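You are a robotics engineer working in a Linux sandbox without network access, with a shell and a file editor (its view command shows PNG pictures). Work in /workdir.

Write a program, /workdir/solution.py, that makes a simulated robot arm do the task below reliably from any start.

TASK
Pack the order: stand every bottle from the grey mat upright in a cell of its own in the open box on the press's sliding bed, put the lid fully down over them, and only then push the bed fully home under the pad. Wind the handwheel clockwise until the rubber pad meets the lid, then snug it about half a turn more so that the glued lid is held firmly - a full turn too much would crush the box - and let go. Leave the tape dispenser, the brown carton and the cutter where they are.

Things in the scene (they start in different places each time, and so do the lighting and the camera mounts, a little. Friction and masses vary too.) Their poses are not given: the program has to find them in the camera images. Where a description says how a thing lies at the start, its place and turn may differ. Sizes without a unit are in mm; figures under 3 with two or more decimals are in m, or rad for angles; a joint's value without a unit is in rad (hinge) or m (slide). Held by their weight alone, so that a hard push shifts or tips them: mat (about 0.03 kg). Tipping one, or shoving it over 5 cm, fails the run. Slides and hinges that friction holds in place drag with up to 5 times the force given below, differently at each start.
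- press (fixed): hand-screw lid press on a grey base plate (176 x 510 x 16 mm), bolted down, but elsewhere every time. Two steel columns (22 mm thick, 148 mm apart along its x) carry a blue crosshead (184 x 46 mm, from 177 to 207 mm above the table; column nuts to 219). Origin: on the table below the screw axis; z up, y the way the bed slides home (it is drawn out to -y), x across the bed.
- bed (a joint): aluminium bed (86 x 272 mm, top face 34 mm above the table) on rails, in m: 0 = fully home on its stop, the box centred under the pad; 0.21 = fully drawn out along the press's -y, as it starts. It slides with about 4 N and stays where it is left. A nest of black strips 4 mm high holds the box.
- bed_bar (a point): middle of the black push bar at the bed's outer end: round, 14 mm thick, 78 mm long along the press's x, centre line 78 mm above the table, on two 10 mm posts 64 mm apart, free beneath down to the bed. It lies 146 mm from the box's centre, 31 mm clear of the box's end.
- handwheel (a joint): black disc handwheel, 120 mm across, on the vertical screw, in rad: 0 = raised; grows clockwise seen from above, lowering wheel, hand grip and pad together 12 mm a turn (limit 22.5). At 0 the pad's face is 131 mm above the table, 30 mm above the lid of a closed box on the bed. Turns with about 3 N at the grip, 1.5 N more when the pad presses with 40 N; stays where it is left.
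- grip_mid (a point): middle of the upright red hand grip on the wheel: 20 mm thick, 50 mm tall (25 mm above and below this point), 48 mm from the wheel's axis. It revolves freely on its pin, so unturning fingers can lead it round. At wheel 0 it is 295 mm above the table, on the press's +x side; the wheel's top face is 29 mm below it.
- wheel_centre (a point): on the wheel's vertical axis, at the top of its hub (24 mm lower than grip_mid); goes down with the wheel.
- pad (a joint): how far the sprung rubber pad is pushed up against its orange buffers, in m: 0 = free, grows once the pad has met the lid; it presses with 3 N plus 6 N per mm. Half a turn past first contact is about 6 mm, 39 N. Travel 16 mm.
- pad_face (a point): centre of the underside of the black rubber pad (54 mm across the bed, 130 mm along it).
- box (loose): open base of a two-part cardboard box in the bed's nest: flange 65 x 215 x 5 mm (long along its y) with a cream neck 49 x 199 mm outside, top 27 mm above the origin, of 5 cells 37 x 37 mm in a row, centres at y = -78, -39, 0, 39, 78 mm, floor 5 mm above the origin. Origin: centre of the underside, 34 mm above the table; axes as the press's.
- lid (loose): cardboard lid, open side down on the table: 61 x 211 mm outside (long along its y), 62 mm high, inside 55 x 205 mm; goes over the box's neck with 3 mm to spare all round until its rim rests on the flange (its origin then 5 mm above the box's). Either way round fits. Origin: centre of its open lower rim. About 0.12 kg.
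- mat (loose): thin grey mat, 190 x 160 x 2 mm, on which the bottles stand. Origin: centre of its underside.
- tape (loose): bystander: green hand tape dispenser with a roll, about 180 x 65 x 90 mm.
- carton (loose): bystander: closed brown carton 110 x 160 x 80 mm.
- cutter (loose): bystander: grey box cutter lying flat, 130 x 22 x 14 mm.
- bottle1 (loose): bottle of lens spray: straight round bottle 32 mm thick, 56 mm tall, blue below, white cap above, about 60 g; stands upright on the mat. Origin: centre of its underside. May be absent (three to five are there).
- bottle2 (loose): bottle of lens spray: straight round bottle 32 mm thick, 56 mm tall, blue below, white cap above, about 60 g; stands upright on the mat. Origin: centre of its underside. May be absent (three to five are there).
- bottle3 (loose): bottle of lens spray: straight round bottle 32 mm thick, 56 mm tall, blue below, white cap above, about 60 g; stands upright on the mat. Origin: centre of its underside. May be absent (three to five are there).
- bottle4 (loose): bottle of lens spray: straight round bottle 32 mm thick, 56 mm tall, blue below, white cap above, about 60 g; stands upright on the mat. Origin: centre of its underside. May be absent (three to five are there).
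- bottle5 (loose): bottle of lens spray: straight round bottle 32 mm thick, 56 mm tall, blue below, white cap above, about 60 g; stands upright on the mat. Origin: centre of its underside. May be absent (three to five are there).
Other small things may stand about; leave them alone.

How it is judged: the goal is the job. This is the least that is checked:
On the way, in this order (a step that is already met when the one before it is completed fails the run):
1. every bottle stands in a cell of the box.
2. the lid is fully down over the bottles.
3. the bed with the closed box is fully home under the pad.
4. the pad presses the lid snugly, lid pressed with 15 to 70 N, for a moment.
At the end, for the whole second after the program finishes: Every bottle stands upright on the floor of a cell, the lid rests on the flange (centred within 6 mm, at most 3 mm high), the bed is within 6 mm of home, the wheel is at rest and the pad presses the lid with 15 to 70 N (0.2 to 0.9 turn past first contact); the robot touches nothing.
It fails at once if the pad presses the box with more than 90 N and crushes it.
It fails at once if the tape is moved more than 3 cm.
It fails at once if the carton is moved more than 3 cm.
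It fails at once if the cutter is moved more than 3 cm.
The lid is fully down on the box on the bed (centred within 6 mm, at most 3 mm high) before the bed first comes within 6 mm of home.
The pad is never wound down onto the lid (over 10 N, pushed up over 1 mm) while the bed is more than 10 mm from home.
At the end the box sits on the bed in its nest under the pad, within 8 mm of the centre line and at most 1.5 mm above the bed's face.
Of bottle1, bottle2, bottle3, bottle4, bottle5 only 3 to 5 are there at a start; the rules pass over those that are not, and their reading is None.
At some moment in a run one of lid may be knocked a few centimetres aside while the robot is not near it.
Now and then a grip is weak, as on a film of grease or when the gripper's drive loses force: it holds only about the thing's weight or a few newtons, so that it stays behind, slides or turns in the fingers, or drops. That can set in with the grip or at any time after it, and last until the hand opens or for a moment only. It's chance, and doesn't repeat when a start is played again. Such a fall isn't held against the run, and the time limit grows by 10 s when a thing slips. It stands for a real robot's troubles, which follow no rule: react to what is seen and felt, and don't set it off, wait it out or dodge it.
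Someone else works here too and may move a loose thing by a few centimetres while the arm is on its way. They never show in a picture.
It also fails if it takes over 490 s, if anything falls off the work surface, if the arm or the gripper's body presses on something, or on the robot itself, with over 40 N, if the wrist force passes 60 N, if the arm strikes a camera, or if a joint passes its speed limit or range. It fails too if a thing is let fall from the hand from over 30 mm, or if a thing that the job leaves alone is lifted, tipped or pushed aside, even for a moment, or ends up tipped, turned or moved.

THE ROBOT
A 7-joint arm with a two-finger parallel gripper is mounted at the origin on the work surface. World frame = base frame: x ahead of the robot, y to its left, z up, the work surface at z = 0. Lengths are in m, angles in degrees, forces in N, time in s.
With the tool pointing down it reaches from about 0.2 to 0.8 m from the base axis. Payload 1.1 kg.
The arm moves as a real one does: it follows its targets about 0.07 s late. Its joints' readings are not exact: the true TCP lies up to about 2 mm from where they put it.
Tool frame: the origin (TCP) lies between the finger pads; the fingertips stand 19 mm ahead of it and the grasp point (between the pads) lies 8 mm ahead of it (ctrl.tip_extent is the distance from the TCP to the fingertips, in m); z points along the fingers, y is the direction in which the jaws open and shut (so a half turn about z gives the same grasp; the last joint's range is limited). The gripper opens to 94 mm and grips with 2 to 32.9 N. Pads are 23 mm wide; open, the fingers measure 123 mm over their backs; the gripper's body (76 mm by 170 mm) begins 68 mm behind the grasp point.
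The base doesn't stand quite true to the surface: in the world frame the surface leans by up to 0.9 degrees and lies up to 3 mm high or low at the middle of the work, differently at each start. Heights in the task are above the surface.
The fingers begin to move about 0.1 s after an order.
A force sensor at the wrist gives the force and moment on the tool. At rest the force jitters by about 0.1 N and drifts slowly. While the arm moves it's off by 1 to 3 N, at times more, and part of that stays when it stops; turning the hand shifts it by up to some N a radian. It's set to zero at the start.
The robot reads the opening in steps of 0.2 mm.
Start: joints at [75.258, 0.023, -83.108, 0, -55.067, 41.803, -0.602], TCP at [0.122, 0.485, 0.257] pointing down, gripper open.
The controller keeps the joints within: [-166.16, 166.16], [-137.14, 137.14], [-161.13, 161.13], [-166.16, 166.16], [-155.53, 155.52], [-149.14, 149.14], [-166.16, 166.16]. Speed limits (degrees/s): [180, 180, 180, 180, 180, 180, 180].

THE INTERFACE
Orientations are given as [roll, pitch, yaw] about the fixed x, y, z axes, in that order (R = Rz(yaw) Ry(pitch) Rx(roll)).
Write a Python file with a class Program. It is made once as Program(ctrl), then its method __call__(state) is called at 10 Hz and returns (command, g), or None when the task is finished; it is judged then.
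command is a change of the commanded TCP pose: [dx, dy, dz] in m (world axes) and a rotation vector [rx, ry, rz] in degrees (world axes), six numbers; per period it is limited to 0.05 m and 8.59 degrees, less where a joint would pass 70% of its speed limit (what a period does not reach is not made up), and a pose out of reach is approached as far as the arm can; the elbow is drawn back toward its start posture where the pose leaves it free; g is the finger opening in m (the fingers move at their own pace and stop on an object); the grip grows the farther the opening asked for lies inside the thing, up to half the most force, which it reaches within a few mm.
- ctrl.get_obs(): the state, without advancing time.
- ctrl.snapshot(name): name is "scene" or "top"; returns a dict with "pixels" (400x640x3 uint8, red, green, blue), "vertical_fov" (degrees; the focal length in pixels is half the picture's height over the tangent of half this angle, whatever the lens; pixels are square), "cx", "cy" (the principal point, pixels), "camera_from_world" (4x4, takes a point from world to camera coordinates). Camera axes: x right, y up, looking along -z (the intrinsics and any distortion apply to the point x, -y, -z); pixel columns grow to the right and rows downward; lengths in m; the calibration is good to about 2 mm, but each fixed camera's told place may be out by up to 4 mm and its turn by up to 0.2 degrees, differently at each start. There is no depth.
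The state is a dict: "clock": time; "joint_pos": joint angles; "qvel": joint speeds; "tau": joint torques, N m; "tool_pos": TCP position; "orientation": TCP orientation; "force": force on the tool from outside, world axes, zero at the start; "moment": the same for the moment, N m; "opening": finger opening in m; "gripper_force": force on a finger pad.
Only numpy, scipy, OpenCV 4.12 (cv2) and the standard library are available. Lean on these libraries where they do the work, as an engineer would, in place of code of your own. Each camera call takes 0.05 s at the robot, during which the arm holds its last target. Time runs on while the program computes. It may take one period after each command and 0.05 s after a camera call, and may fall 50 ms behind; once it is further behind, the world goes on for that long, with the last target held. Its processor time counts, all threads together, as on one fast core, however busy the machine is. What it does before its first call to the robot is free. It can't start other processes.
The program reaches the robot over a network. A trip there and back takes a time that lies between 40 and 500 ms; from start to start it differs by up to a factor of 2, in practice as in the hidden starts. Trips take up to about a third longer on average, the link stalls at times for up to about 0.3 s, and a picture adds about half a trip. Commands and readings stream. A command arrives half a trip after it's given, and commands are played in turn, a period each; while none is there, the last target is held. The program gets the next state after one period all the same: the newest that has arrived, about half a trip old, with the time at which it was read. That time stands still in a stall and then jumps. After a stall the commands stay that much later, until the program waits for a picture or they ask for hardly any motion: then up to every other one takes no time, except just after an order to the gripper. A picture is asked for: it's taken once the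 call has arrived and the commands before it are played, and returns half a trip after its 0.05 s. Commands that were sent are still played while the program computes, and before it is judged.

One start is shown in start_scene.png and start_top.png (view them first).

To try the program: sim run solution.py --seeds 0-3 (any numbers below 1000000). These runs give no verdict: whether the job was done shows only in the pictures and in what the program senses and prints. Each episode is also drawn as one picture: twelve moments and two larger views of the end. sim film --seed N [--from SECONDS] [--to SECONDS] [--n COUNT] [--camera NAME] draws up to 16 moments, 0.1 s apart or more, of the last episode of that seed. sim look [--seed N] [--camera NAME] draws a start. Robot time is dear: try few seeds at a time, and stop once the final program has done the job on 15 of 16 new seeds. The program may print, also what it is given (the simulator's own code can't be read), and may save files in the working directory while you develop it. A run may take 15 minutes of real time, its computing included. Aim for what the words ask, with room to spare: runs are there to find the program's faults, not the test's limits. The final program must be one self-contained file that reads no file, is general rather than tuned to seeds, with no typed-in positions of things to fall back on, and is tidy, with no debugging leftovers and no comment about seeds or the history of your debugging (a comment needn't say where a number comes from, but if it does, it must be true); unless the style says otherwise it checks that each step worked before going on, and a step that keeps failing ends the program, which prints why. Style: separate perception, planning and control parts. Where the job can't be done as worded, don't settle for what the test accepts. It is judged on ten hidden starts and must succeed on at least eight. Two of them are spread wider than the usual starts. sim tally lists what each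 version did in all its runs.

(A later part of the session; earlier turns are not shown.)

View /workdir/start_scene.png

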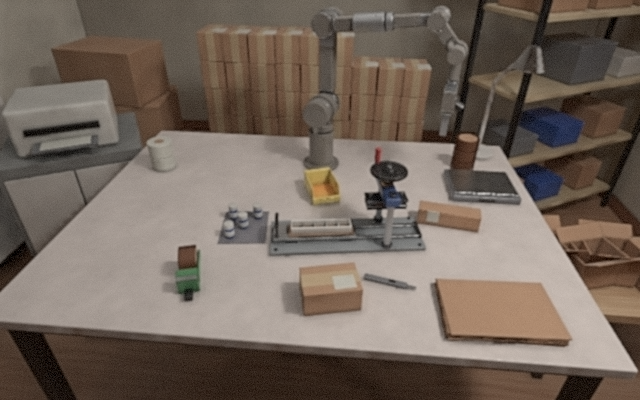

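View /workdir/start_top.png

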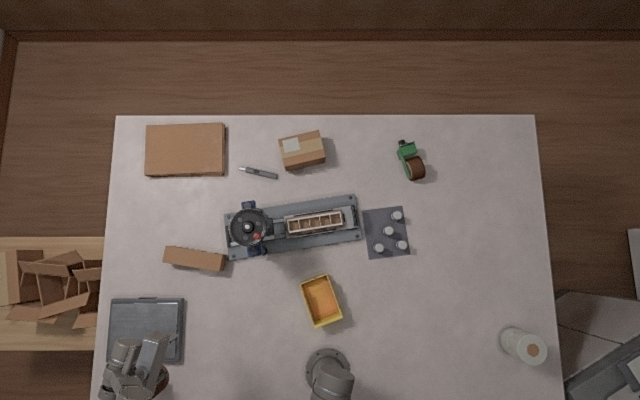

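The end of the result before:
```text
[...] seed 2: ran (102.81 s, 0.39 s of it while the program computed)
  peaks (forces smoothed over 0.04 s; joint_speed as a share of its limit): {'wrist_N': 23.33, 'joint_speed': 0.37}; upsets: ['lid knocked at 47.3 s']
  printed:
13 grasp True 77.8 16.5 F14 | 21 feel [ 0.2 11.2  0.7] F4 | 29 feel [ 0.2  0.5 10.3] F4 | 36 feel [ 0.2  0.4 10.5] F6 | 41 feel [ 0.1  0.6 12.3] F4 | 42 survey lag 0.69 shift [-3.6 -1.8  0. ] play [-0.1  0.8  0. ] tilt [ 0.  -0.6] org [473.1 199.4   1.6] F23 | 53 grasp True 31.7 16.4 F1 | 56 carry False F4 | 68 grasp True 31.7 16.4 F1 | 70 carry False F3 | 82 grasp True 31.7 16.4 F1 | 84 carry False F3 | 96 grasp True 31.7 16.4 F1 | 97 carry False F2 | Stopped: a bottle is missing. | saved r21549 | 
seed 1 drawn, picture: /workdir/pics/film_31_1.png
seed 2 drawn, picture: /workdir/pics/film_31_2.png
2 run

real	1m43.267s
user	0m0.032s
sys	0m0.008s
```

```bash
cd /workdir; cp data/r58893.pkl data/dropA.pkl; cp data/r21549.pkl data/dropB.pkl; cat > dev/t4.py <<'E'
import pickle,sys,cv2,numpy as np
o=[]
for f in sys.argv[1:]:
    L,P,G=pickle.load(open(f'data/{f}.pkl','rb'))
    t=[p for p in P if p[1]=='top'][-1][2]['pixels'];s=[p for p in P if p[1]=='scene'][-1][2]['pixels']
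    o.append(np.hstack([t[140:330,230:490],s[130:320,120:380]]))
cv2.imwrite('pics/a.png',cv2.resize(np.vstack(o)[...,::-1],None,fx=3.8,fy=3.8,interpolation=cv2.INTER_CUBIC))
E
python3 dev/t4.py dropA dropB
```

View /workdir/pics/a.png

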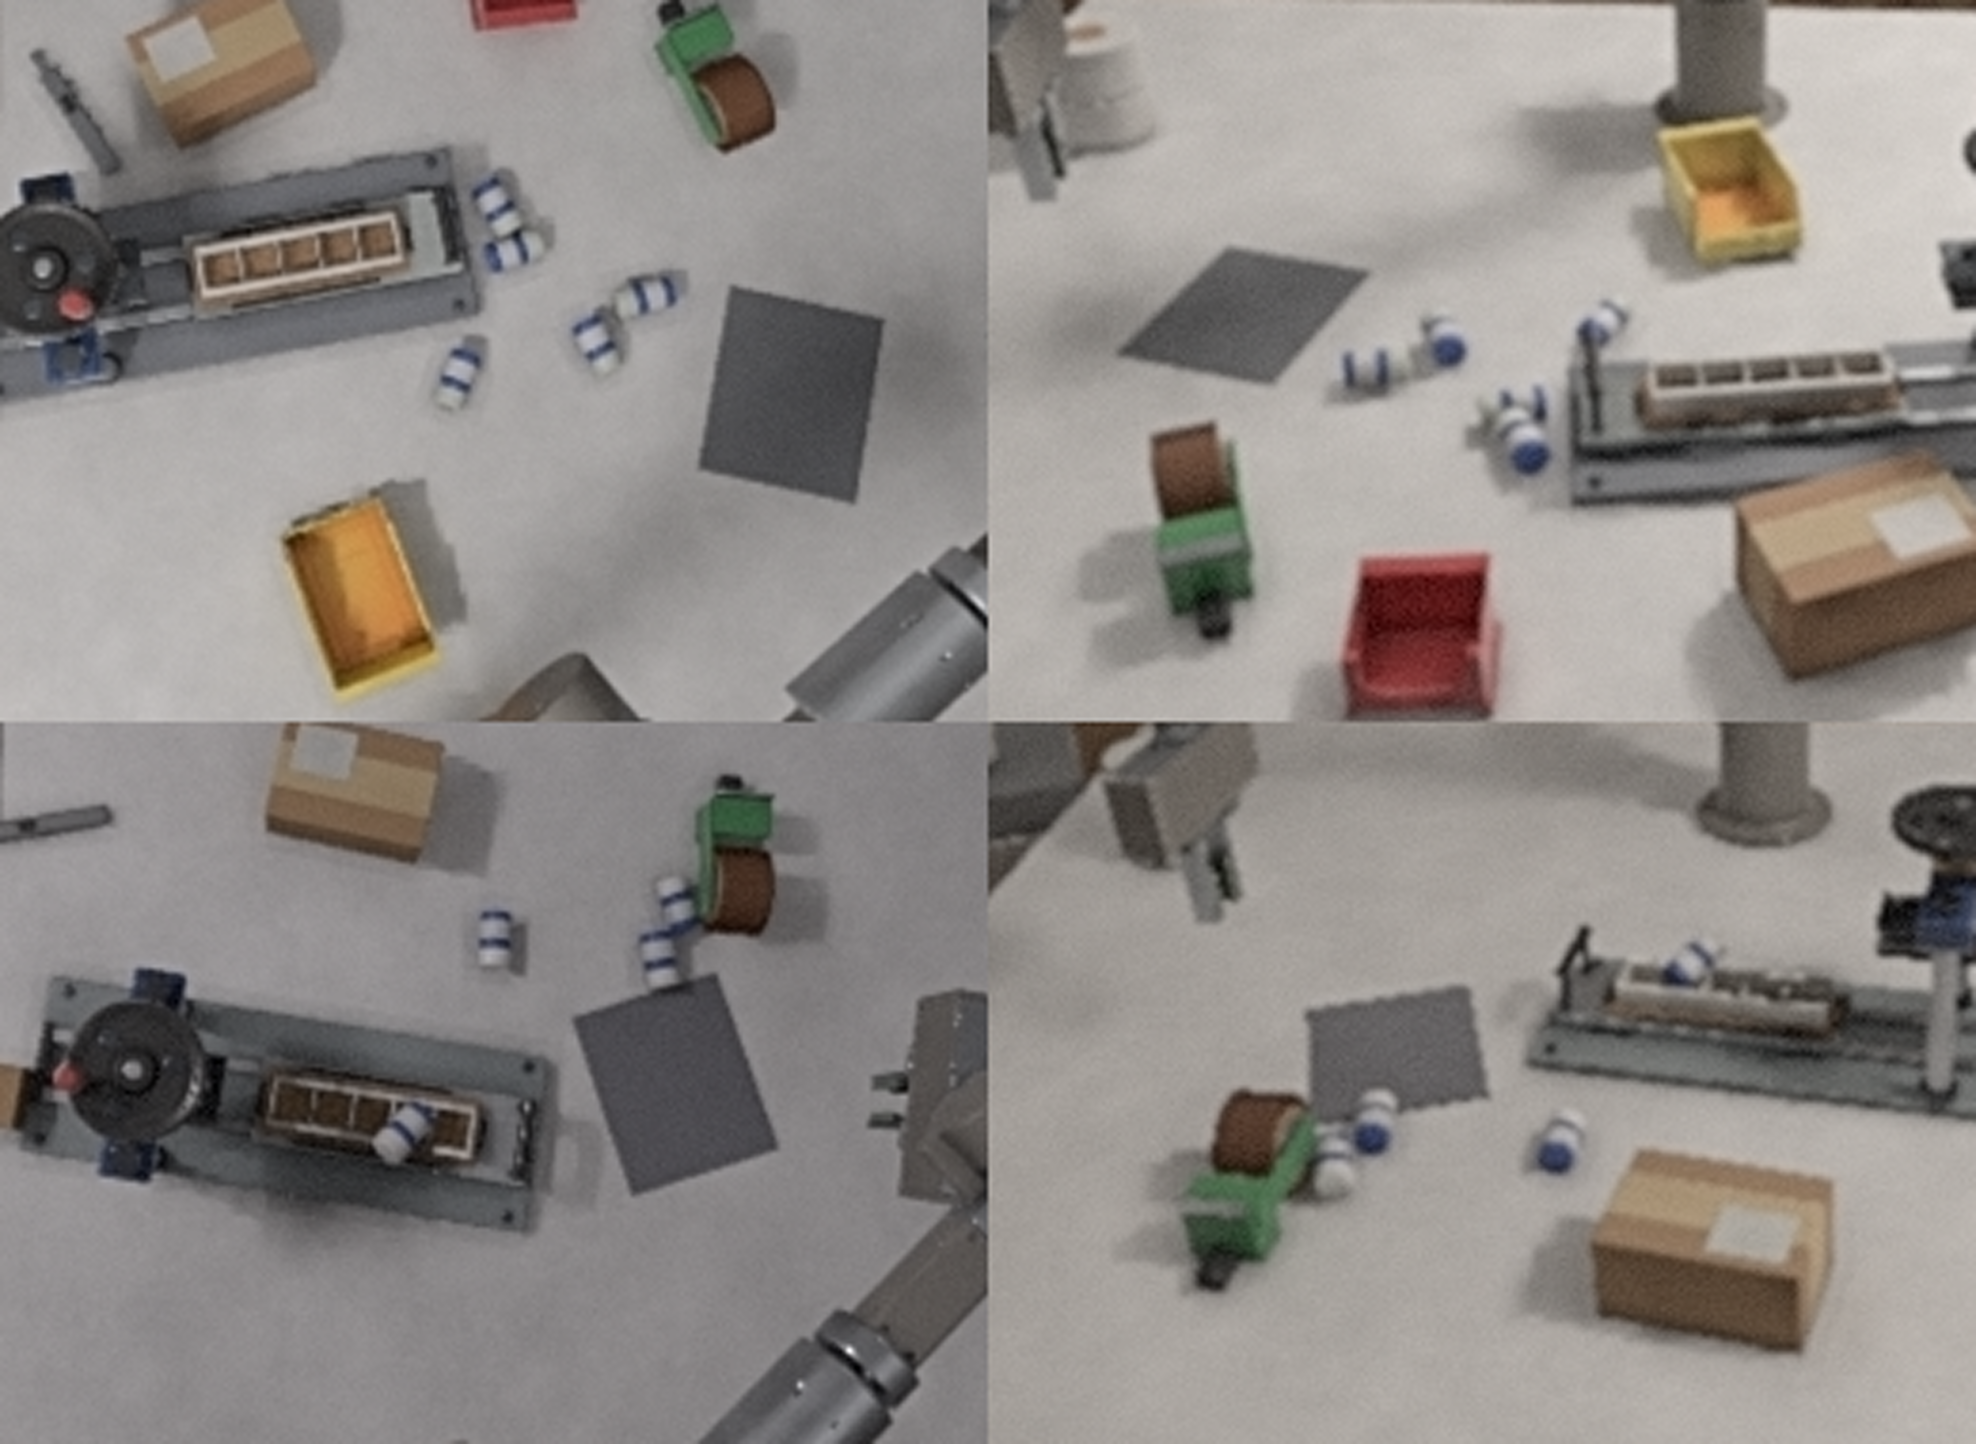

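```bash
cd /workdir; python3 - <<'E'
s=open('solution.py').read()
def cut(a,b,new):
    global s
    i=s.index(a);j=s.index(b,i);s=s[:i]+new+s[j:]
def rep(a,b):
    global s
    assert s.count(a)==1,a
    s=s.replace(a,b)
rep('''        _, score, _, (j, i) = cv2.minMaxLoc(cv2.filter2D(plan, -1, kernel, borderType=cv2.BORDER_REPLICATE))''',
'''        _, score, _, (j, i) = cv2.minMaxLoc(cv2.filter2D(plan, -1, kernel, borderType=cv2.BORDER_CONSTANT))''')
rep("    found = []\n    for yaw in np.radians","    plan = plan - np.median(plan)\n    found = []\n    for yaw in np.radians")
cut("def over_plate","def fit_cap","")
cut("def block(xs","class Planner","")
rep("def placed(spot",'''def block(xs, ys, zs, step=0.01):
    """Points on the faces of a cuboid."""
    points = grid(*(np.linspace(lo, hi, int((hi - lo) / step) + 2) for lo, hi in (xs, ys, zs)))
    inside = np.zeros(points.shape[:3], bool)
    inside[1:-1, 1:-1, 1:-1] = True
    return points[~inside]


def placed(spot''')
rep("def grip_top(wheel)",'''def over_plate(points, margin=0.0):
    return ((np.abs(points[..., 0]) < PLATE_HALF_X + margin)
            & (points[..., 1] > PLATE_Y[0] - margin) & (points[..., 1] < PLATE_Y[1] + margin))


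def support_height(points):
    """Height of the table, plate, drawn-out bed or box under points."""
    x, y = np.abs(points[..., 0]), points[..., 1] - BOX_Y
    box, bed = (x < 0.0245) & (np.abs(y) < 0.0995), (x < 0.043) & (y > -0.160) & (y < 0.112)
    return np.select([box, bed, over_plate(points)], [NECK_TOP, BED_TOP, PLATE_TOP], 0.0)


def grip_top(wheel)''')
rep("BED_TRAVEL = 0.210","BED_TRAVEL, BED_TOP = 0.210, 0.034")
rep("BOTTLE_RADIUS, BOTTLE_HEIGHT = 0.016, 0.056","BOTTLE_RADIUS, BOTTLE_HEIGHT = 0.016, 0.056\nBOTTLE_BANDS = np.array([0.004, 0.018, 0.033, 0.047])   # blue, white, blue, white, from the foot")

cut("def find_bottles","def refine_lid",'''def find_caps(view, lattice, contrast):
    """Centres of the white discs in a plan view at cap height."""
    step = np.linalg.norm(lattice[1, 0] - lattice[0, 0])
    plan = cv2.GaussianBlur(np.log(view.sample(view.grey, lattice).clip(0) + 10), (0, 0), 0.8)

    def ring(radius):
        return np.array([ndimage.shift(plan, -ray[:2] * radius / step, order=1, mode="nearest")
                         for ray in circle(16)])

    score = np.minimum(plan, ring(0.011).min(0)) - np.median(ring(0.021), 0)
    peaks = (score == ndimage.maximum_filter(score, 21)) & (score > contrast)
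    peaks &= (np.abs(view.sample(view.warmth, lattice)) < 0.15) & (support_height(lattice) < BED_TOP)
    caps = [fit_cap(view, top + support_height(top) * Z) for top in lattice[peaks]]
    return [cap for cap in caps if cap is not None]


def find_bottles(view, mat):
    """Foot points of the bottles that stand on the mat."""
    lattice = grid(*(np.arange(-h - 0.02, h + 0.02, 0.002) for h in MAT_HALF), MAT_TOP + BOTTLE_HEIGHT)
    return [cap - BOTTLE_HEIGHT * Z for cap in find_caps(view, placed(mat, lattice), 0.25)]


def band_contrast(view, feet, axes):
    """How clearly a bottle's blue and white bands show, for rows of foot points and axes."""
    facing = view.eye - feet
    facing -= axes * (facing * axes).sum(-1, keepdims=True)
    surface = feet + BOTTLE_RADIUS * facing / np.linalg.norm(facing, axis=-1, keepdims=True)
    across = np.cross(surface - feet, axes)
    contrast = 0.0
    for side in (-0.55, 0.0, 0.55):
        points = (surface + side * across)[:, None] + BOTTLE_BANDS[:, None] * axes[:, None]
        foot, label, band, cap = (view.sample(view.warmth, points).clip(None, 0)
                                  + 0.5 * np.log(view.sample(view.grey, points).clip(1))).T
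        steps = np.array([label - foot, label - band, cap - band])
        contrast += (steps.min(0) + steps.mean(0)) / 6
    return contrast


def find_standing_strays(top, side):
    """Foot points of bottles that stand off the mat: faint caps with bands in the side view."""
    lattice = grid(np.arange(-0.33, 0.28, 0.002), np.arange(-0.82, -0.1, 0.002), BOTTLE_HEIGHT)
    nearby = grid(0.0, *2 * [np.arange(-0.012, 0.013, 0.002)]).reshape(-1, 3)
    feet = [cap - BOTTLE_HEIGHT * Z for cap in find_caps(top, lattice, 0.06)]
    return [foot for foot in feet
            if band_contrast(side, foot + nearby, np.tile(Z, (len(nearby), 1))).max() > 0.12
            and side.sample(side.warmth, foot + nearby + BOTTLE_BANDS[2] * Z).min() < -0.1]


def find_lying_bottles(view):
    """(centre, heading of the cap) of each bottle that lies on its side."""
    lattice = grid(np.arange(-0.36, 0.33, 0.003), np.arange(-0.85, 0.2, 0.003), BOTTLE_RADIUS)
    lattice[..., 2] += support_height(lattice)
    blue = (view.sample(view.warmth, lattice) < -0.2) & (np.linalg.norm(lattice[..., :2], axis=-1) > 0.11)
    centres = lattice[ndimage.binary_dilation(blue, iterations=3)]
    found = []
    if not len(centres):
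        return found
    axes = circle(24)
    scores = np.array([band_contrast(view, centres - BOTTLE_HEIGHT / 2 * axis, np.tile(axis, (len(centres), 1)))
                       for axis in axes])
    while scores.max() > 0.33:
        k, i = np.unravel_index(scores.argmax(), scores.shape)
        near = np.linalg.norm((centres - centres[i])[:, :2], axis=1) < 0.03
        weights = (scores - 0.75 * scores[k, i]).clip(0) * near * (axes @ axes[k] > 0.5)[:, None]
        centre, axis = np.average(centres, 0, weights.sum(0)), weights.sum(1) @ axes
        found.append((np.r_[centre[:2], centres[i, 2]], np.arctan2(axis[1], axis[0])))
        scores[:, near] = 0
    return found


def filled_cells(view):
    """For each cell, whether a white cap hides its brown floor."""
    disc = np.vstack([0.004 * circle(6), 0.009 * circle(12)]) + (BOX_FLOOR + BOTTLE_HEIGHT) * Z
    return np.array([np.percentile(np.abs(view.sample(view.warmth, disc + y * Y)), 80) < 0.17 for y in CELL_Y])


def find_bystanders(view, lid):
    """Picture mask of the coloured things other than the lid and the box."""
    green = 2 * view.rgb[..., 1] > 1.25 * (view.rgb[..., 0] + view.rgb[..., 2])
    mask = ((view.warmth > 0.2) | green).astype(np.float32)
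    for spot, base in ((lid, 0.0), (BOX_Y * Y, BED_TOP)):
        outline = view.project(placed(spot, block((-0.04, 0.04), (-0.115, 0.115), (base, base + LID_HEIGHT))))
        cv2.fillConvexPoly(mask, cv2.convexHull(outline.round().astype(np.int32)), 0)
    return mask


def find_lid(view, bystanders=0.0):
    """The lid's (x, y, yaw), or None if most of it is not in sight."""
    lattice = grid(np.arange(-0.5, 0.35, 0.005), np.arange(-0.55, 0.65, 0.005), LID_HEIGHT / 2)
    warmth = view.sample(view.warmth * (1 - bystanders), lattice)
    brown = ((warmth > 0.22) & (warmth < 0.8)).astype(np.float32)
    spot, score = search_shape(brown, lattice, patch_template(LID_HALF, 0.014), 0.15)
    return refine_lid(view, spot, min(support_height(spot), BOX_FLOOR)) if score > 0.75 else None


''')
rep("def refine_lid(view, spot):","def refine_lid(view, spot, base):")
rep("points.append(edge + height * Z)","points.append(edge + (base + height) * Z)")
rep('LidPlan = namedtuple("LidPlan", "pick path seat")','''FINGER_ROOM = 0.018     # how much wider than a thing the fingers open
Transfer = namedtuple("Transfer", "pick path place width")''')
rep('''    def __init__(self, frame, crank_angle):
        self.base = frame.from_world(np.zeros(3))
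''','''    TABLE = grid(np.arange(-0.55, 0.5, 0.003), np.arange(-1.0, 0.7, 0.003), 0.0)

    def __init__(self, frame, crank_angle, cluttered=False):
        """cluttered tells which points of TABLE are taken by bystanders."""
        self.base = frame.from_world(np.zeros(3))
        bar = (np.abs(self.TABLE - BAR_Y * Y)[..., :2] < [BAR_LENGTH / 2, BAR_RADIUS]).all(-1)
        self.relief = np.where(cluttered | bar, 0.09, support_height(self.TABLE))
''')
cut("    HAND = np.vstack","                      block((-0.056","    HAND = np.vstack([block((-0.021, 0.021), (-0.085, 0.085), (-0.155, -0.06)),         # body\n")
rep("    WRIST_MOTOR =","    FINGER = block((-FINGER_HALF_WIDTH, FINGER_HALF_WIDTH), (0.0, 0.0145), (-0.06, TIP), 0.008)\n    WRIST_MOTOR =")
rep("0.02)\n\n    TABLE","0.02)\n    TABLE")
cut("    def reachable","    def path(",'''    def wrist_axis(self, pose):
        """Direction of the last pitch joint, which lies across the forearm and the tool."""
        along = pose.axes()[:, 2]
        axis = np.cross(turn(self.bearing(pose.pos - 0.28 * along))[:, 0], along)
        return axis / np.linalg.norm(axis)

    def reachable(self, pose):
        axes = pose.axes()
        wrist = pose.pos - 0.28 * axes[:, 2]
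        return (all(0.24 < np.linalg.norm((p - self.base)[:2]) < 0.79 for p in (pose.pos, wrist))
                and abs(self.bearing(pose.pos) + np.pi - pose.yaw) < np.radians(150)
                and self.wrist_axis(pose) @ axes[:, 1] > np.cos(np.radians(145)))

    def hand_points(self, pose, opening, load=()):
        """Outline of the hand and wrist; load holds more points, in the tool's frame."""
        axes, sideways = pose.axes(), self.wrist_axis(pose)
        motor = self.WRIST_MOTOR @ [np.cross(sideways, axes[:, 2]), sideways, axes[:, 2]]
        finger = self.FINGER + opening / 2 * Y
        return np.vstack([np.vstack([self.HAND, finger, finger * [1, -1, 1], *load]) @ axes.T, motor]) + pose.pos

    def clearance(self, pose, load=()):
        """Distance to the press's head, 0.05 at most."""
        points = self.hand_points(pose, FULL_OPENING, load)
        return min(self.press.query(points, distance_upper_bound=0.05)[0].min(), 0.05)

    def room(self, pose, opening, bottles):
        """Sideways room between the hand and everything known, 0.009 at most."""
        points = self.hand_points(pose, opening)
        low = points[points[:, 2] < 0.1]
        room = self.clearance(pose) - 0.01
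        for bottle in bottles:
            beside = low[low[:, 2] < bottle[2] + BOTTLE_HEIGHT + 0.003]
            room = np.min(np.linalg.norm((beside - bottle)[:, :2], axis=1) - BOTTLE_RADIUS, initial=room)
        for margin in (0.003, 0.006, 0.009):
            around = low + margin * circle(8)[:, None]
            cells = ((around - self.TABLE[0, 0]) / 0.003)[..., :2].T
            if (ndimage.map_coordinates(self.relief, cells, order=0).T > low[:, 2] - 0.001).any():
                return min(room, margin - 0.003)
        return min(room, 0.009)

''')
rep("            block((-PLATE_HALF_X, PLATE_HALF_X), PLATE_Y, (0.0, 0.004)),\n","")
cut("    def lid_plan","# ========================================================================= control",'''    def lid_transfer(self, source, source_z, target, target_z):
        """Moves the lid, held upright at its middle if there is room, else leaning or off centre."""
        options = []
        for lean, offset, cost in ((0, 0, 0), (0.3, 0, 0.004), (0.55, 0, 0.006), (0.3, 0.025, 0.008),
                                   (0.55, 0.025, 0.010), (0, 0.045, 0.012), (0.55, 0.045, 0.014)):
            for sign, halves in product((1, -1) if cost else (1,), range(-1, 3)):
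                yaw = ACROSS + wrap(source[2], np.pi) + np.pi * halves
                hold = np.array([sign * offset, 0, LID_HOLD])
                pick = Pose(placed([*source[:2], yaw], hold + source_z * Z), yaw, sign * lean)
                for end_yaw in yaw + wrap(target[2] - source[2], np.pi) + np.array([0, np.pi, -np.pi]):
                    place = Pose(placed([*target[:2], end_yaw], hold + target_z * Z), end_yaw, pick.pitch)
                    if self.reachable(pick) and self.reachable(place):
                        room = min(self.clearance(p.shifted(z * Z)) for p in (pick, place) for z in (0, 0.05, 0.1))
                        effort = 1e-4 * (abs(yaw - ACROSS) + 2 * abs(end_yaw - yaw))
                        options.append((min(room, 0.022) - cost - effort, room, pick, place))
                        break
        _, room, pick, place = max(options, key=lambda option: option[0], default=(0, 0, None, None))
        if room < 0.008:
            raise Failure("there is no room to grasp the lid")
        load = (placed(source, self.LID + source_z * Z) - pick.pos) @ pick.axes()
        lifted = pick.at_height(LID_HOLD + max(CARRY_BOTTOM, source_z + 0.085))
        path = [lifted] + self.path(lifted, place.at_height(lifted.pos[2]), [load])
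        return Transfer(pick, path, place, 2 * LID_HALF[0])

    def bottle_pick(self, foot, others):
        """Grasp of a standing bottle: with the jaws as they will be in the box, if there is room."""
        picks = [Pose(foot + BOTTLE_HOLD * Z, ACROSS + angle) for angle in np.radians([0, 30, -30, 60, 90, 120])]
        return self.roomiest(picks, 2 * BOTTLE_RADIUS, others, 0.006)

    def roomiest(self, poses, width, bottles, enough=0.009):
        """The first of the reachable poses with the most room, or None if none has any."""
        rooms = [min(self.room(p, width + FINGER_ROOM, bottles), enough) if self.reachable(p) else 0 for p in poses]
        return poses[np.argmax(rooms)] if max(rooms, default=0) > 0.002 else None

    def rescue(self, centre, heading, mat, others):
        """Stands a lying bottle on the mat, or failing that lays it there; None if neither is possible.

        To stand it up, the hand grasps it leaning one way and swings a quarter turn about the jaw axis.
        """
        spots = placed(mat, grid([0, -0.055, 0.055], [0, -0.042, 0.042], MAT_TOP).reshape(-1, 3))
        spots = [s for s in spots if all(np.linalg.norm((s - b)[:2]) > 0.05 for b in others)][:3]
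        width, height = 2 * BOTTLE_RADIUS, BOTTLE_RADIUS + 0.0095
        tcp = centre + 0.0095 * Z
        ways = [(heading + np.pi * (sign < 0), sign * lean, sign * (lean - np.pi / 2), 0.008, width)
                for lean in (0.7, 0.5) for sign in (-1, 1)]
        ways += [(heading + np.pi / 2 * k, 0.0, 0.0, 0.0, BOTTLE_HEIGHT if k % 2 else width) for k in (0, 2, 1, 3)]
        for yaw, pitch, end_pitch, capward, span in ways:
            yaw = self.bearing(centre) + np.pi + wrap(yaw - self.bearing(centre) - np.pi)
            pick = self.roomiest([Pose(tcp + capward * turn(heading)[:, 0], yaw, pitch)], span, others)
            if pick is None:
                continue
            rise = BOTTLE_HEIGHT / 2 + capward if pitch else height
            places = [Pose(spot + rise * Z, self.bearing(spot) + np.pi + swing, end_pitch)
                      for swing in (0, 0.6, -0.6, 1.2, -1.2) for spot in spots]
            place = self.roomiest(places, span, others)
            if place is not None:
                over = TRAVEL_Z + 0.02
                path = [pick.at_height(over), place.at_height(over)._replace(pitch=0.0), place.at_height(over)]
                return Transfer(pick, path, place, span)
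        return None


''')
rep("from collections import deque, namedtuple\n","from collections import deque, namedtuple\nfrom itertools import product\n")
rep('''    def command(self, pose):''','''    def holds_firmly(self, width):
        return self.holds(width) and self.state["gripper_force"] > 9

    def command(self, pose):''')
cut("    def grasp(self","# ========================================================================= the job",'''    def grasp(self, width):
        """Closes gently on a thing, anew if the grip feels weak; returns whether it is held firmly."""
        for _ in range(3):
            while self.opening > width - 0.004:
                self.opening -= 0.004
                yield self.command(self.pose)
            yield from self.fingers(width - 0.012)
            if self.holds_firmly(width):
                return True
            missed = not self.holds(width)
            yield from self.fingers(width + FINGER_ROOM)
            if missed:
                break
        return False


''')
rep("        yield from arm.grasp(BAR_LENGTH)\n","        yield from arm.close_on(BAR_LENGTH)\n")
rep('''            while self.opening > width - 0.004:
                self.opening -= 0.004
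                yield self.command(self.pose)
            yield from self.fingers(width - 0.012)
''','''            yield from self.close_on(width)
''')
rep('''    def grasp(self, width):
        """Closes gently on a thing,''','''    def close_on(self, width):
        """Closes the fingers gently and then squeezes."""
        while self.opening > width - 0.004:
            self.opening -= 0.004
            yield self.command(self.pose)
        yield from self.fingers(width - 0.012)

    def grasp(self, width):
        """Closes on a thing,''')
rep("self.planner = self.first = self.mat = None","self.planner = self.first = self.mat = self.lid_home = self.bystanders = None")
rep("        arm.use_frame(frame)\n        self.planner = Planner(frame, crank)\n","        arm.use_frame(frame)\n")
rep('''        self.mat = find_mat(self.first)
''','''        self.mat, self.lid_home = find_mat(self.first), find_lid(self.first)
        if self.lid_home is None:
            raise Failure("the lid is not in sight")
        self.bystanders = find_bystanders(self.first, self.lid_home)
        low, high = (self.first.sample(self.bystanders, Planner.TABLE + z * Z) > 0.5 for z in (0.01, 0.05))
        self.planner = Planner(frame, crank, low & high)
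''')
cut("    # ---- handling","    # ---- press",'''    # ---- handling

    def pick(self, pose, width, free_below):
        """Straddles a thing from just above and grasps it; feels its way down to a TCP height."""
        arm = self.arm
        yield from arm.settle()
        if (yield from arm.feel(pose.at_height(free_below), overshoot=0.005)) is not None:
            return False
        yield from arm.move(pose, 0.05)
        return (yield from arm.grasp(width))

    def carry(self, path, width):
        """Follows a path with a thing in hand; returns whether it is still there."""
        arm = self.arm
        for pose in path:
            if not (yield from arm.move(pose, stop=lambda: not arm.holds(width))):
                print("The load slipped from the fingers.")
                return False
        return True

    def insert(self, seat, width):
        """Lowers the held thing past the neck's top and lets go, trying nearby if it catches.

        Returns the offset at which it went in, or None.
        """
        arm = self.arm
        seat, neck = seat.shifted(self.play), NECK_TOP - BOX_FLOOR
        for offset in self.SEARCH:
            yield from arm.move(seat.shifted(offset).at_height(arm.pose.pos[2]))
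            yield from arm.settle()
            if not arm.holds(width):
                break
            contact = yield from arm.feel(seat.shifted(offset - 0.004 * Z), 3.0, 0.0045)
            short = 0.0 if contact is None else contact[2] - seat.pos[2]
            if short > 2 * neck or not arm.holds(width):
                break
            if short < neck - 0.004:
                yield from arm.fingers(width + FINGER_ROOM)
                return offset
            yield from arm.move(arm.pose.at_height(contact[2] + 0.005))
        return None

    def set_down(self, pose, width, slack):
        """Lowers the held thing until it is felt to stand, and lets go."""
        arm = self.arm
        yield from arm.move(pose.shifted(slack * Z))
        yield from arm.settle()
        yield from arm.feel(pose.shifted(-0.008 * Z), 3.0, 0.004)
        yield from arm.fingers(width + FINGER_ROOM)

    def stand_back(self):
        """Goes to where the top camera sees the mat, the press and the lid."""
        yield from self.travel(self.planner.lookout(self.first.eye, self.mat, 0.14, ACROSS))

    # ---- bottles

    def pack_bottles(self):
        total = max(len(find_bottles(self.first, self.mat)), 3)
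        last = np.zeros(3)
        for _ in range(total + 9):
            yield from self.stand_back()
            side, top = self.look("scene"), self.look("top")
            lying, filled = find_lying_bottles(top), filled_cells(top)
            ends = [centre + s * turn(heading)[:, 0] - 0.04 * Z for centre, heading in lying for s in (-0.014, 0.014)]
            standing = away_from(ends, find_bottles(top, self.mat))
            if not standing and filled.sum() + len(lying) < total:
                standing = away_from(ends, find_standing_strays(top, side))
            if not standing and not lying and filled.sum() >= total:
                return
            bottles = standing + ends + [np.array([0, y, BOX_FLOOR]) for y in CELL_Y[filled]]
            rescue = first_of(self.planner.rescue(centre, heading, self.mat, away_from([centre], bottles))
                              for centre, heading in lying)
            if rescue:
                yield from self.rescue_bottle(rescue)
                continue
            standing.sort(key=lambda foot: np.linalg.norm(foot - self.arm.pose.pos))
            pick = first_of(self.planner.bottle_pick(foot, away_from([foot], bottles)) for foot in standing)
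            if pick and not filled.all():
                is_new, last = np.linalg.norm(pick.pos - last) > 0.004, pick.pos
                yield from self.pack_bottle(pick, CELL_Y[~filled][0], side if is_new else None)
        raise Failure(f"only {filled.sum()} of {total} bottles could be found, grasped and packed")

    def pack_bottle(self, pick, cell_y, side):
        """side, if given, is a side view against which to check that the bottle has not been moved."""
        arm, width = self.arm, 2 * BOTTLE_RADIUS
        foot = pick.pos - BOTTLE_HOLD * Z
        level = foot[2] + BOTTLE_HEIGHT + TIP       # the fingertips are level with the cap
        arm.opening = width + FINGER_ROOM
        yield from arm.move(pick.at_height(TRAVEL_Z - 0.03))
        yield from arm.move(pick.at_height(level + 0.006))
        body = foot + block((-0.01, 0.01), (-0.022, 0.022), (0, 0.04))
        if side and not looks_the_same(side, self.look("scene"), body):
            return
        if not (yield from self.pick(pick, width, level - 0.004)):
            return
        along = (arm.position() - foot) @ turn(pick.yaw)[:, 0]      # the jaws centre it the other way
        seat = Pose(np.array([0, cell_y + along, BOX_FLOOR + BOTTLE_HOLD]) + self.aim, ACROSS)
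        path = [pick.at_height(TRAVEL_Z), seat.at_height(TRAVEL_Z)]
        if not (yield from self.carry(path + [seat.shifted(0.033 * Z)], width)):
            return
        offset = yield from self.insert(seat, width)
        if offset is not None:
            self.aim = self.aim + 0.9 * offset.clip(-0.003, 0.003)
        elif (yield from self.carry(path[::-1], width)):
            yield from self.set_down(pick, width, 0.028)

    def rescue_bottle(self, transfer):
        arm, pick = self.arm, transfer.pick
        print("Picking up a fallen bottle.")
        arm.opening = transfer.width + FINGER_ROOM
        yield from self.travel(transfer.path[0]._replace(pitch=0.0))
        yield from arm.move(transfer.path[0])
        yield from arm.settle()
        yield from arm.move(pick.shifted(0.035 * Z))
        if ((yield from self.pick(pick, transfer.width, pick.pos[2]))
                and (yield from self.carry(transfer.path, transfer.width))):
            yield from self.set_down(transfer.place, transfer.width, 0.015)

    # ---- lid

    def close_box(self):
        arm = self.arm
        last = np.zeros(2)
        for _ in range(6):
            spot, views = yield from self.sight_lid()
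            if over_plate(placed(spot, Planner.LID), -0.006).any():
                if (yield from self.retrieve_lid(spot)):
                    return
                continue
            pick, path, seat, width = self.planner.lid_transfer(spot, 0.0, BOX_Y * Y, BOX_FLOOR)
            arm.opening = width + FINGER_ROOM
            yield from self.travel(path[0])
            yield from arm.move(pick.at_height(LID_HEIGHT + TIP + 0.01))
            is_new, last = np.linalg.norm(spot[:2] - last) > 0.004, spot[:2]
            if is_new and any(lid_has_moved(view, self.look(name), spot) for name, view in views.items()):
                print("The lid has been moved.")
                continue
            if not (yield from self.pick(pick, width, LID_HEIGHT + TIP - 0.004)):
                continue
            along = (arm.position() - pick.pos) @ turn(pick.yaw)[:, 0]
            if not (yield from self.carry(path, width)):
                continue
            if (yield from self.insert(seat.shifted(along * turn(seat.yaw)[:, 0]), width)) is not None:
                if abs((yield from self.feel_lid(BOX_Y * Y, BOX_FLOOR + 0.022)) - BOX_FLOOR) < 0.002:
                    return
            elif (yield from self.carry(path[::-1], width)):
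                yield from self.set_down(pick, width, 0.04)
        raise Failure("the lid keeps failing to go onto the box")

    def sight_lid(self):
        """Finds the lid from afar and, if it is beyond the press, again from nearby."""
        yield from self.stand_back()
        views = {name: self.look(name) for name in ("scene", "top")}
        spot = find_lid(views["top"], self.bystanders)
        if spot is None:
            raise Failure("the lid is not in sight")
        return spot, views

    def feel_lid(self, spot, highest):
        """Height of the lid's rim, from pressing on the middle of its top."""
        arm = self.arm
        top = Pose(np.array([*spot[:2], LID_HEIGHT + TIP]), arm.pose.yaw)
        yield from self.travel(top.at_height(max(TRAVEL_Z, top.pos[2] + highest)))
        arm.opening = 0.01
        yield from arm.move(top.shifted((highest + 0.002) * Z))
        yield from arm.settle()
        contact = yield from arm.feel(top.shifted(-0.004 * Z), overshoot=0.004)
        if contact is None:
            raise Failure("the lid is not felt where it was seen")
        return contact[2] - top.pos[2]

    def retrieve_lid(self, spot):
        """Returns whether a lid that lies on the press is fully down; if not, takes it back to the table."""
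        arm = self.arm
        height = yield from self.feel_lid(spot, BOX_FLOOR + BOTTLE_HEIGHT)
        if np.linalg.norm((spot - BOX_Y * Y)[:2]) < 0.008 and abs(height - BOX_FLOOR) < 0.002:
            return True
        print("Taking the lid off the press.")
        pick, path, place, width = self.planner.lid_transfer(spot, height, self.lid_home, 0.0)
        yield from self.travel(path[0])
        arm.opening = FULL_OPENING
        yield from arm.move(pick.at_height(height + LID_HEIGHT + TIP + 0.015))
        if (yield from self.pick(pick, width, pick.pos[2])) and (yield from self.carry(path, width)):
            yield from self.set_down(place, width, 0.04)
        return False

''')
rep('''    def sight_lid(self):
        """Finds the lid from afar and, if it is beyond the press, again from nearby."""
        yield from self.stand_back()
        views = {name: self.look(name) for name in ("scene", "top")}
        spot = find_lid(views["top"], self.bystanders)
        if spot is None:
            raise Failure("the lid is not in sight")
        return spot, views
''','''    def sight_lid(self):
        """Looks for the lid from beyond the place where it lay, else from beyond the mat."""
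        yaw = self.planner.lid_transfer(self.lid_home, 0.0, BOX_Y * Y, BOX_FLOOR).pick.yaw
        near = self.planner.lookout(self.first.eye, self.lid_home, 0.19, yaw).at_height(0.25)
        for going in (self.travel(near), self.stand_back()):
            yield from going
            views = {name: self.look(name) for name in ("scene", "top")}
            spot = find_lid(views["top"], self.bystanders)
            if spot is not None:
                return spot, views
        raise Failure("the lid is not in sight")
''')
rep("class Planner:",'''def away_from(places, points):
    """The points that, seen from above, are not at one of the places."""
    return [p for p in points if all(np.linalg.norm((p - q)[:2]) > 0.02 for q in places)]


def first_of(plans):
    return next((plan for plan in plans if plan is not None), None)


class Planner:''')
rep('''            yield from arm.move(arm.pose.at_height(TRAVEL_Z))
        for pose''','''            yield from arm.move(arm.pose.at_height(TRAVEL_Z))
        if abs(arm.pose.pitch) > 0.6:
            yield from arm.move(arm.pose._replace(pitch=0.0))
        for pose''')
rep("np.array([0, -0.2, above])","np.array([0, min(-0.2, self.first.eye[1] - 0.08), above])")
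rep("np.array([0 * X, Y, -Y, X, -X, 2 * Y, -2 * Y])","np.array([0 * X, Y, -Y, X, -X, 2 * Y, -2 * Y, X + Y, -X + Y, X - Y, -X - Y])")
open('solution.py','w').write(s)
E
cat > dev/t5.py <<'E'
import pickle,sys,glob,time
sys.path.insert(0,'.')
import solution as S
from solution import *
np.set_printoptions(precision=2,suppress=True,linewidth=200)
o=[]
for f in sys.argv[1:]:
    L,P,G=pickle.load(open(f,'rb'));F=Frame(*G['frame']);V=[View(p[2],F,G['shift'][p[1]]) for p in P];r=[]
    lid=find_lid(V[0]);by=find_bystanders(V[0],lid);lo,hi=(V[0].sample(by,Planner.TABLE+z*Z)>.5 for z in(.01,.05));pl=Planner(F,0,lo&hi)
    for i,p in enumerate(P):
        if p[1]=='top' and i>3 and P[i-1][1]=='scene':
            v=V[i];t=time.process_time();ly=find_lying_bottles(v);t1=time.process_time();st=find_standing_strays(v,V[i-1]);t2=time.process_time()
            r.append('%d/%d/%d/%d'%(len(find_bottles(v,G['mat'])),len(st),len(ly),filled_cells(v).sum()))
    print(f,r,'%.2f %.2f'%(t1-t,t2-t1))
    if 'drop' in f:
        im=cv2.resize(v.rgb[...,::-1].astype(np.uint8),None,fx=7,fy=7,interpolation=cv2.INTER_CUBIC)
        for c,h in ly:
            Q=c+np.array([[-28,-16,0],[28,-16,0],[33,0,0],[28,16,0],[-28,16,0]])/1e3@turn(h).T
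            cv2.polylines(im,[((v.project(Q)*7+3)*16).astype(np.int32)],True,(0,255,0),1,cv2.LINE_AA,4)
            t=time.process_time();T=pl.rescue(c,h,G['mat'],[]);print(c,h,band_contrast(v,(c-.028*turn(h)[:,0])[None],turn(h)[None,:,0]),T and (T.pick,T.place,T.width),time.process_time()-t)
        o.append(im[7*170:7*270,7*280:7*460])
if o:cv2.imwrite('pics/a.png',np.vstack(o))
E
python3 dev/t5.py data/drop?.pkl data/r[34]*.pkl data/r24*.pkl | sed 's/np.float64//g'; sed -i 's/pl.lid_plan(lid)/pl.lid_transfer(lid,0,BOX_Y*Y,BOX_FLOOR);print([pl.bottle_pick(b,away_from([b],B)).yaw.round(1).item() for b in B],end=" ")/; s/(ms\[1\]-ms\[0\])\*\[1e3,1e3,57.3\],//' dev/t1.py; cp pics/a.png pics/b.png; python3 dev/t1.py
```

View /workdir/pics/b.png

```text
data/dropA.pkl ['5/5/1/0', '4/4/2/0', '3/3/3/0', '2/2/5/0', '1/1/6/0', '1/1/7/0', '0/0/7/0'] 0.04 0.10
[-0.03 -0.43  0.02] -1.3698121614741292 [0.76] (Pose(pos=array([-0.03, -0.43,  0.03]), yaw=(1.771780492115664), pitch=-0.7), Pose(pos=array([-0.22, -0.67,  0.04]), yaw=(2.2207180027208078), pitch=0.8707963267948966), 0.032) 0.014272249999999875
[-0.15 -0.34  0.02] 2.566895073467859 [0.75] (Pose(pos=array([-0.15, -0.34,  0.03]), yaw=(2.566895073467859), pitch=0.7), Pose(pos=array([-0.2 , -0.64,  0.04]), yaw=(2.8820932185724355), pitch=-0.8707963267948966), 0.032) 0.0076645600000002645
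[-0.1  -0.54  0.02] 1.634536524785484 [0.72] (Pose(pos=array([-0.1 , -0.54,  0.03]), yaw=(4.776129178375277), pitch=-0.7), Pose(pos=array([-0.22, -0.67,  0.04]), yaw=(2.2207180027208078), pitch=0.8707963267948966), 0.032) 0.012604290000000073
[ 0.02 -0.42  0.02] -2.7694964913827183 [0.72] (Pose(pos=array([ 0.02, -0.42,  0.03]), yaw=(1.9428924890019714), pitch=0.0), Pose(pos=array([-0.22, -0.67,  0.03]), yaw=(2.2207180027208078), pitch=0.0), 0.056) 0.014802609999999827
[-0.12 -0.48  0.02] 0.3079554891766218 [0.69] (Pose(pos=array([-0.11, -0.48,  0.03]), yaw=(3.4495481427664147), pitch=-0.7), Pose(pos=array([-0.22, -0.67,  0.04]), yaw=(2.2207180027208078), pitch=0.8707963267948966), 0.032) 0.012862249999999964
[0.12 0.04 0.02] 1.5324186475291433 [0.45] None 0.0032502699999996665
[-0.03 -0.4   0.02] -1.6281322840293648 [0.43] (Pose(pos=array([-0.03, -0.4 ,  0.03]), yaw=(1.5134603695604283), pitch=-0.7), Pose(pos=array([-0.22, -0.67,  0.04]), yaw=(2.2207180027208078), pitch=0.8707963267948966), 0.032) 0.01267182999999994
data/dropB.pkl ['4/4/0/0', '3/3/1/1', '2/2/2/1', '1/1/3/1', '0/0/6/1'] 0.03 0.16
[ 0.27 -0.49  0.02] 0.441548337339852 [0.76] (Pose(pos=array([ 0.27, -0.49,  0.03]), yaw=(5.153937317724542), pitch=0.0), Pose(pos=array([ 0.09, -0.51,  0.03]), yaw=(2.699202837288017), pitch=0.0), 0.056) 0.013258770000000197
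[ 0.2  -0.48  0.02] 0.35991594328627785 [-0.04] (Pose(pos=array([ 0.2 , -0.48,  0.03]), yaw=(1.9307122700811745), pitch=0.0), Pose(pos=array([ 0.09, -0.51,  0.03]), yaw=(2.699202837288017), pitch=0.0), 0.056) 0.01222611000000029
[ 0.2  -0.31  0.02] -3.017001041051358 [0.68] (Pose(pos=array([ 0.19, -0.31,  0.03]), yaw=(3.266184266128228), pitch=0.7), Pose(pos=array([ 0.07, -0.48,  0.04]), yaw=(2.7471647320810653), pitch=-0.8707963267948966), 0.032) 0.009728659999999945
[-0.01 -0.24  0.08] 2.4978069053798544 [0.65] (Pose(pos=array([-0.02, -0.24,  0.09]), yaw=(5.639399558969648), pitch=-0.7), Pose(pos=array([ 0.09, -0.51,  0.04]), yaw=(2.699202837288017), pitch=0.8707963267948966), 0.032) 0.011580429999999975
[ 0.23 -0.48  0.02] 0.2193477170984783 [0.58] (Pose(pos=array([ 0.23, -0.48,  0.03]), yaw=(4.931736697483168), pitch=0.0), Pose(pos=array([ 0.09, -0.51,  0.03]), yaw=(2.699202837288017), pitch=0.0), 0.056) 0.011960870000000234
[-0.16 -0.72  0.02] 2.7071157097758136 [0.39] (Pose(pos=array([-0.17, -0.72,  0.03]), yaw=(-0.43447694381397994), pitch=-0.7), Pose(pos=array([ 0.09, -0.51,  0.04]), yaw=(2.699202837288017), pitch=0.8707963267948966), 0.032) 0.012037269999999989
data/r36929.pkl ['3/3/1/0', '2/2/0/1', '1/1/0/2', '0/0/0/3', '0/0/0/3', '0/0/0/3'] 0.01 0.08
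data/r42380.pkl ['4/4/1/0', '3/3/1/1', '2/2/1/2', '1/1/1/3', '0/0/1/4', '0/0/1/4', '0/0/1/4'] 0.01 0.10
data/r43468.pkl ['4/4/2/0', '3/3/2/1', '2/2/2/2', '1/1/2/3', '1/1/3/3', '0/0/2/4', '0/0/1/4', '0/0/2/4'] 0.01 0.08
data/r46411.pkl ['3/3/1/0', '2/1/0/1', '1/1/1/2', '0/0/1/3', '0/0/1/3', '0/0/0/3'] 0.01 0.10
data/r48381.pkl ['4/4/0/0', '4/4/0/0', '3/3/0/1', '2/2/0/2', '1/1/0/3', '0/0/0/4', '0/0/0/4', '0/0/0/4'] 0.01 0.11
data/r24310.pkl ['3/1/0/0', '2/0/0/1', '1/0/0/2', '0/0/0/3', '0/0/0/3', '0/0/0/3'] 0.01 0.09
[1.6, 1.6, 1.6] 0 [0.24, 0.68, 0.99] 3 0 [-0.083  0.335 -0.249] 5.52 yaw 4.46 pitch 0.00 4 0.40 t 0.41 0.17
[1.6, 1.6, 1.6, 1.6, 1.6] 1 [0.26, 0.6, 0.99] 5 0 [-0.062  0.244 -0.268] 2.44 yaw 4.44 pitch 0.00 4 0.16 t 0.43 0.13
[1.6, 1.6, 1.6, 1.6] 2 [0.19, 0.7, 0.98] 4 0 [-0.079  0.248  0.107] 4.33 yaw 1.68 pitch 0.00 4 0.40 t 0.42 0.18
[1.6, 1.6, 1.6] 3 [0.28, 0.65, 0.99] 3 0 [ 0.051  0.287 -0.733] 3.80 yaw 3.98 pitch 0.00 4 0.40 t 0.41 0.12
[1.6, 1.6, 1.6, 1.6] 4 [0.21, 0.65, 0.97] 4 0 [-0.089  0.283 -1.567] 3.74 yaw 3.15 pitch 0.00 4 0.16 t 0.41 0.14
[1.6, 1.6, 1.6, 1.6] 5 [0.28, 0.55, 0.98] 4 0 [-0.191  0.152 -0.813] 2.62 yaw 3.90 pitch 0.00 4 0.16 t 0.42 0.13
[1.6, 1.6, 1.6] 6 [0.24, 0.47, 0.99] 3 0 [-0.184  0.2   -0.829] 3.84 yaw 3.88 pitch 0.00 4 0.16 t 0.42 0.13
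[1.6, 1.6, 1.6, 1.6] 7 [0.25, 0.72, 0.99] 4 0 [-0.195  0.338  0.097] 5.86 yaw 1.67 pitch 0.00 4 0.40 t 0.43 0.15
[1.6, 1.6, 1.6] 8 [0.25, 0.65, 1.0] 3 0 [-0.194  0.037  0.293] 4.47 yaw 1.86 pitch 0.00 4 0.16 t 0.42 0.08
[1.6, 1.6, 1.6, 1.6] 9 [0.24, 0.56, 0.97] 4 0 [-0.177  0.116  0.246] 5.52 yaw 1.82 pitch 0.00 4 0.16 t 0.43 0.08
[1.6, 1.6, 1.6, 1.6] 10 [0.24, 0.59, 0.98] 4 0 [-0.167  0.259 -0.394] 0.80 yaw 4.32 pitch 0.00 4 0.16 t 0.43 0.12
[1.6, 1.6, 1.6, 1.6] 11 [0.23, 0.58, 0.99] 4 0 [-0.05   0.249 -0.175] 5.48 yaw 4.54 pitch 0.00 4 0.40 t 0.43 0.18
[1.6, 1.6, 1.6, 1.6, 1.6] 12 [0.22, 0.63, 0.99] 5 0 [-0.178  0.071  0.513] 1.92 yaw 2.08 pitch 0.00 4 0.16 t 0.44 0.09
[1.6, 1.6, 1.6, 1.6, 1.6] 13 [0.19, 0.55, 0.98] 5 0 [-0.169  0.262 -1.32 ] 3.18 yaw 3.39 pitch 0.00 4 0.16 t 0.42 0.15
[1.6, 1.6, 1.6, 1.6, 1.6] 14 [0.22, 0.7, 1.0] 5 0 [-0.168  0.224 -0.031] 3.32 yaw 1.54 pitch 0.00 4 0.40 t 0.43 0.14
[1.6, 1.6, 1.6, 1.6, 1.6] 15 [0.19, 0.51, 0.97] 5 0 [-0.088  0.239  0.195] 0.91 yaw 1.77 pitch 0.00 4 0.40 t 0.42 0.14
[1.6, 1.6, 1.6, 1.6, 1.6] 16 [0.22, 0.61, 1.0] 5 0 [-0.011  0.262  0.183] 5.06 yaw 1.75 pitch 0.00 4 0.40 t 0.40 0.14
[1.6, 1.6, 1.6, 1.6] 17 [0.23, 0.57, 0.97] 4 0 [-0.265  0.141 -0.537] 2.23 yaw 4.18 pitch 0.00 4 0.16 t 0.40 0.09
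[1.6, 1.6, 1.6, 1.6, 1.6] 18 [0.25, 0.72, 0.95] 5 0 [-0.084  0.237  0.042] 2.90 yaw 1.61 pitch 0.00 4 0.40 t 0.41 0.14
[1.6, 1.6, 1.6, 1.6, 1.6] 19 [0.24, 0.64, 0.98] 5 0 [-0.074  0.243 -0.828] 2.86 yaw 3.88 pitch 0.00 4 0.16 t 0.40 0.15
```

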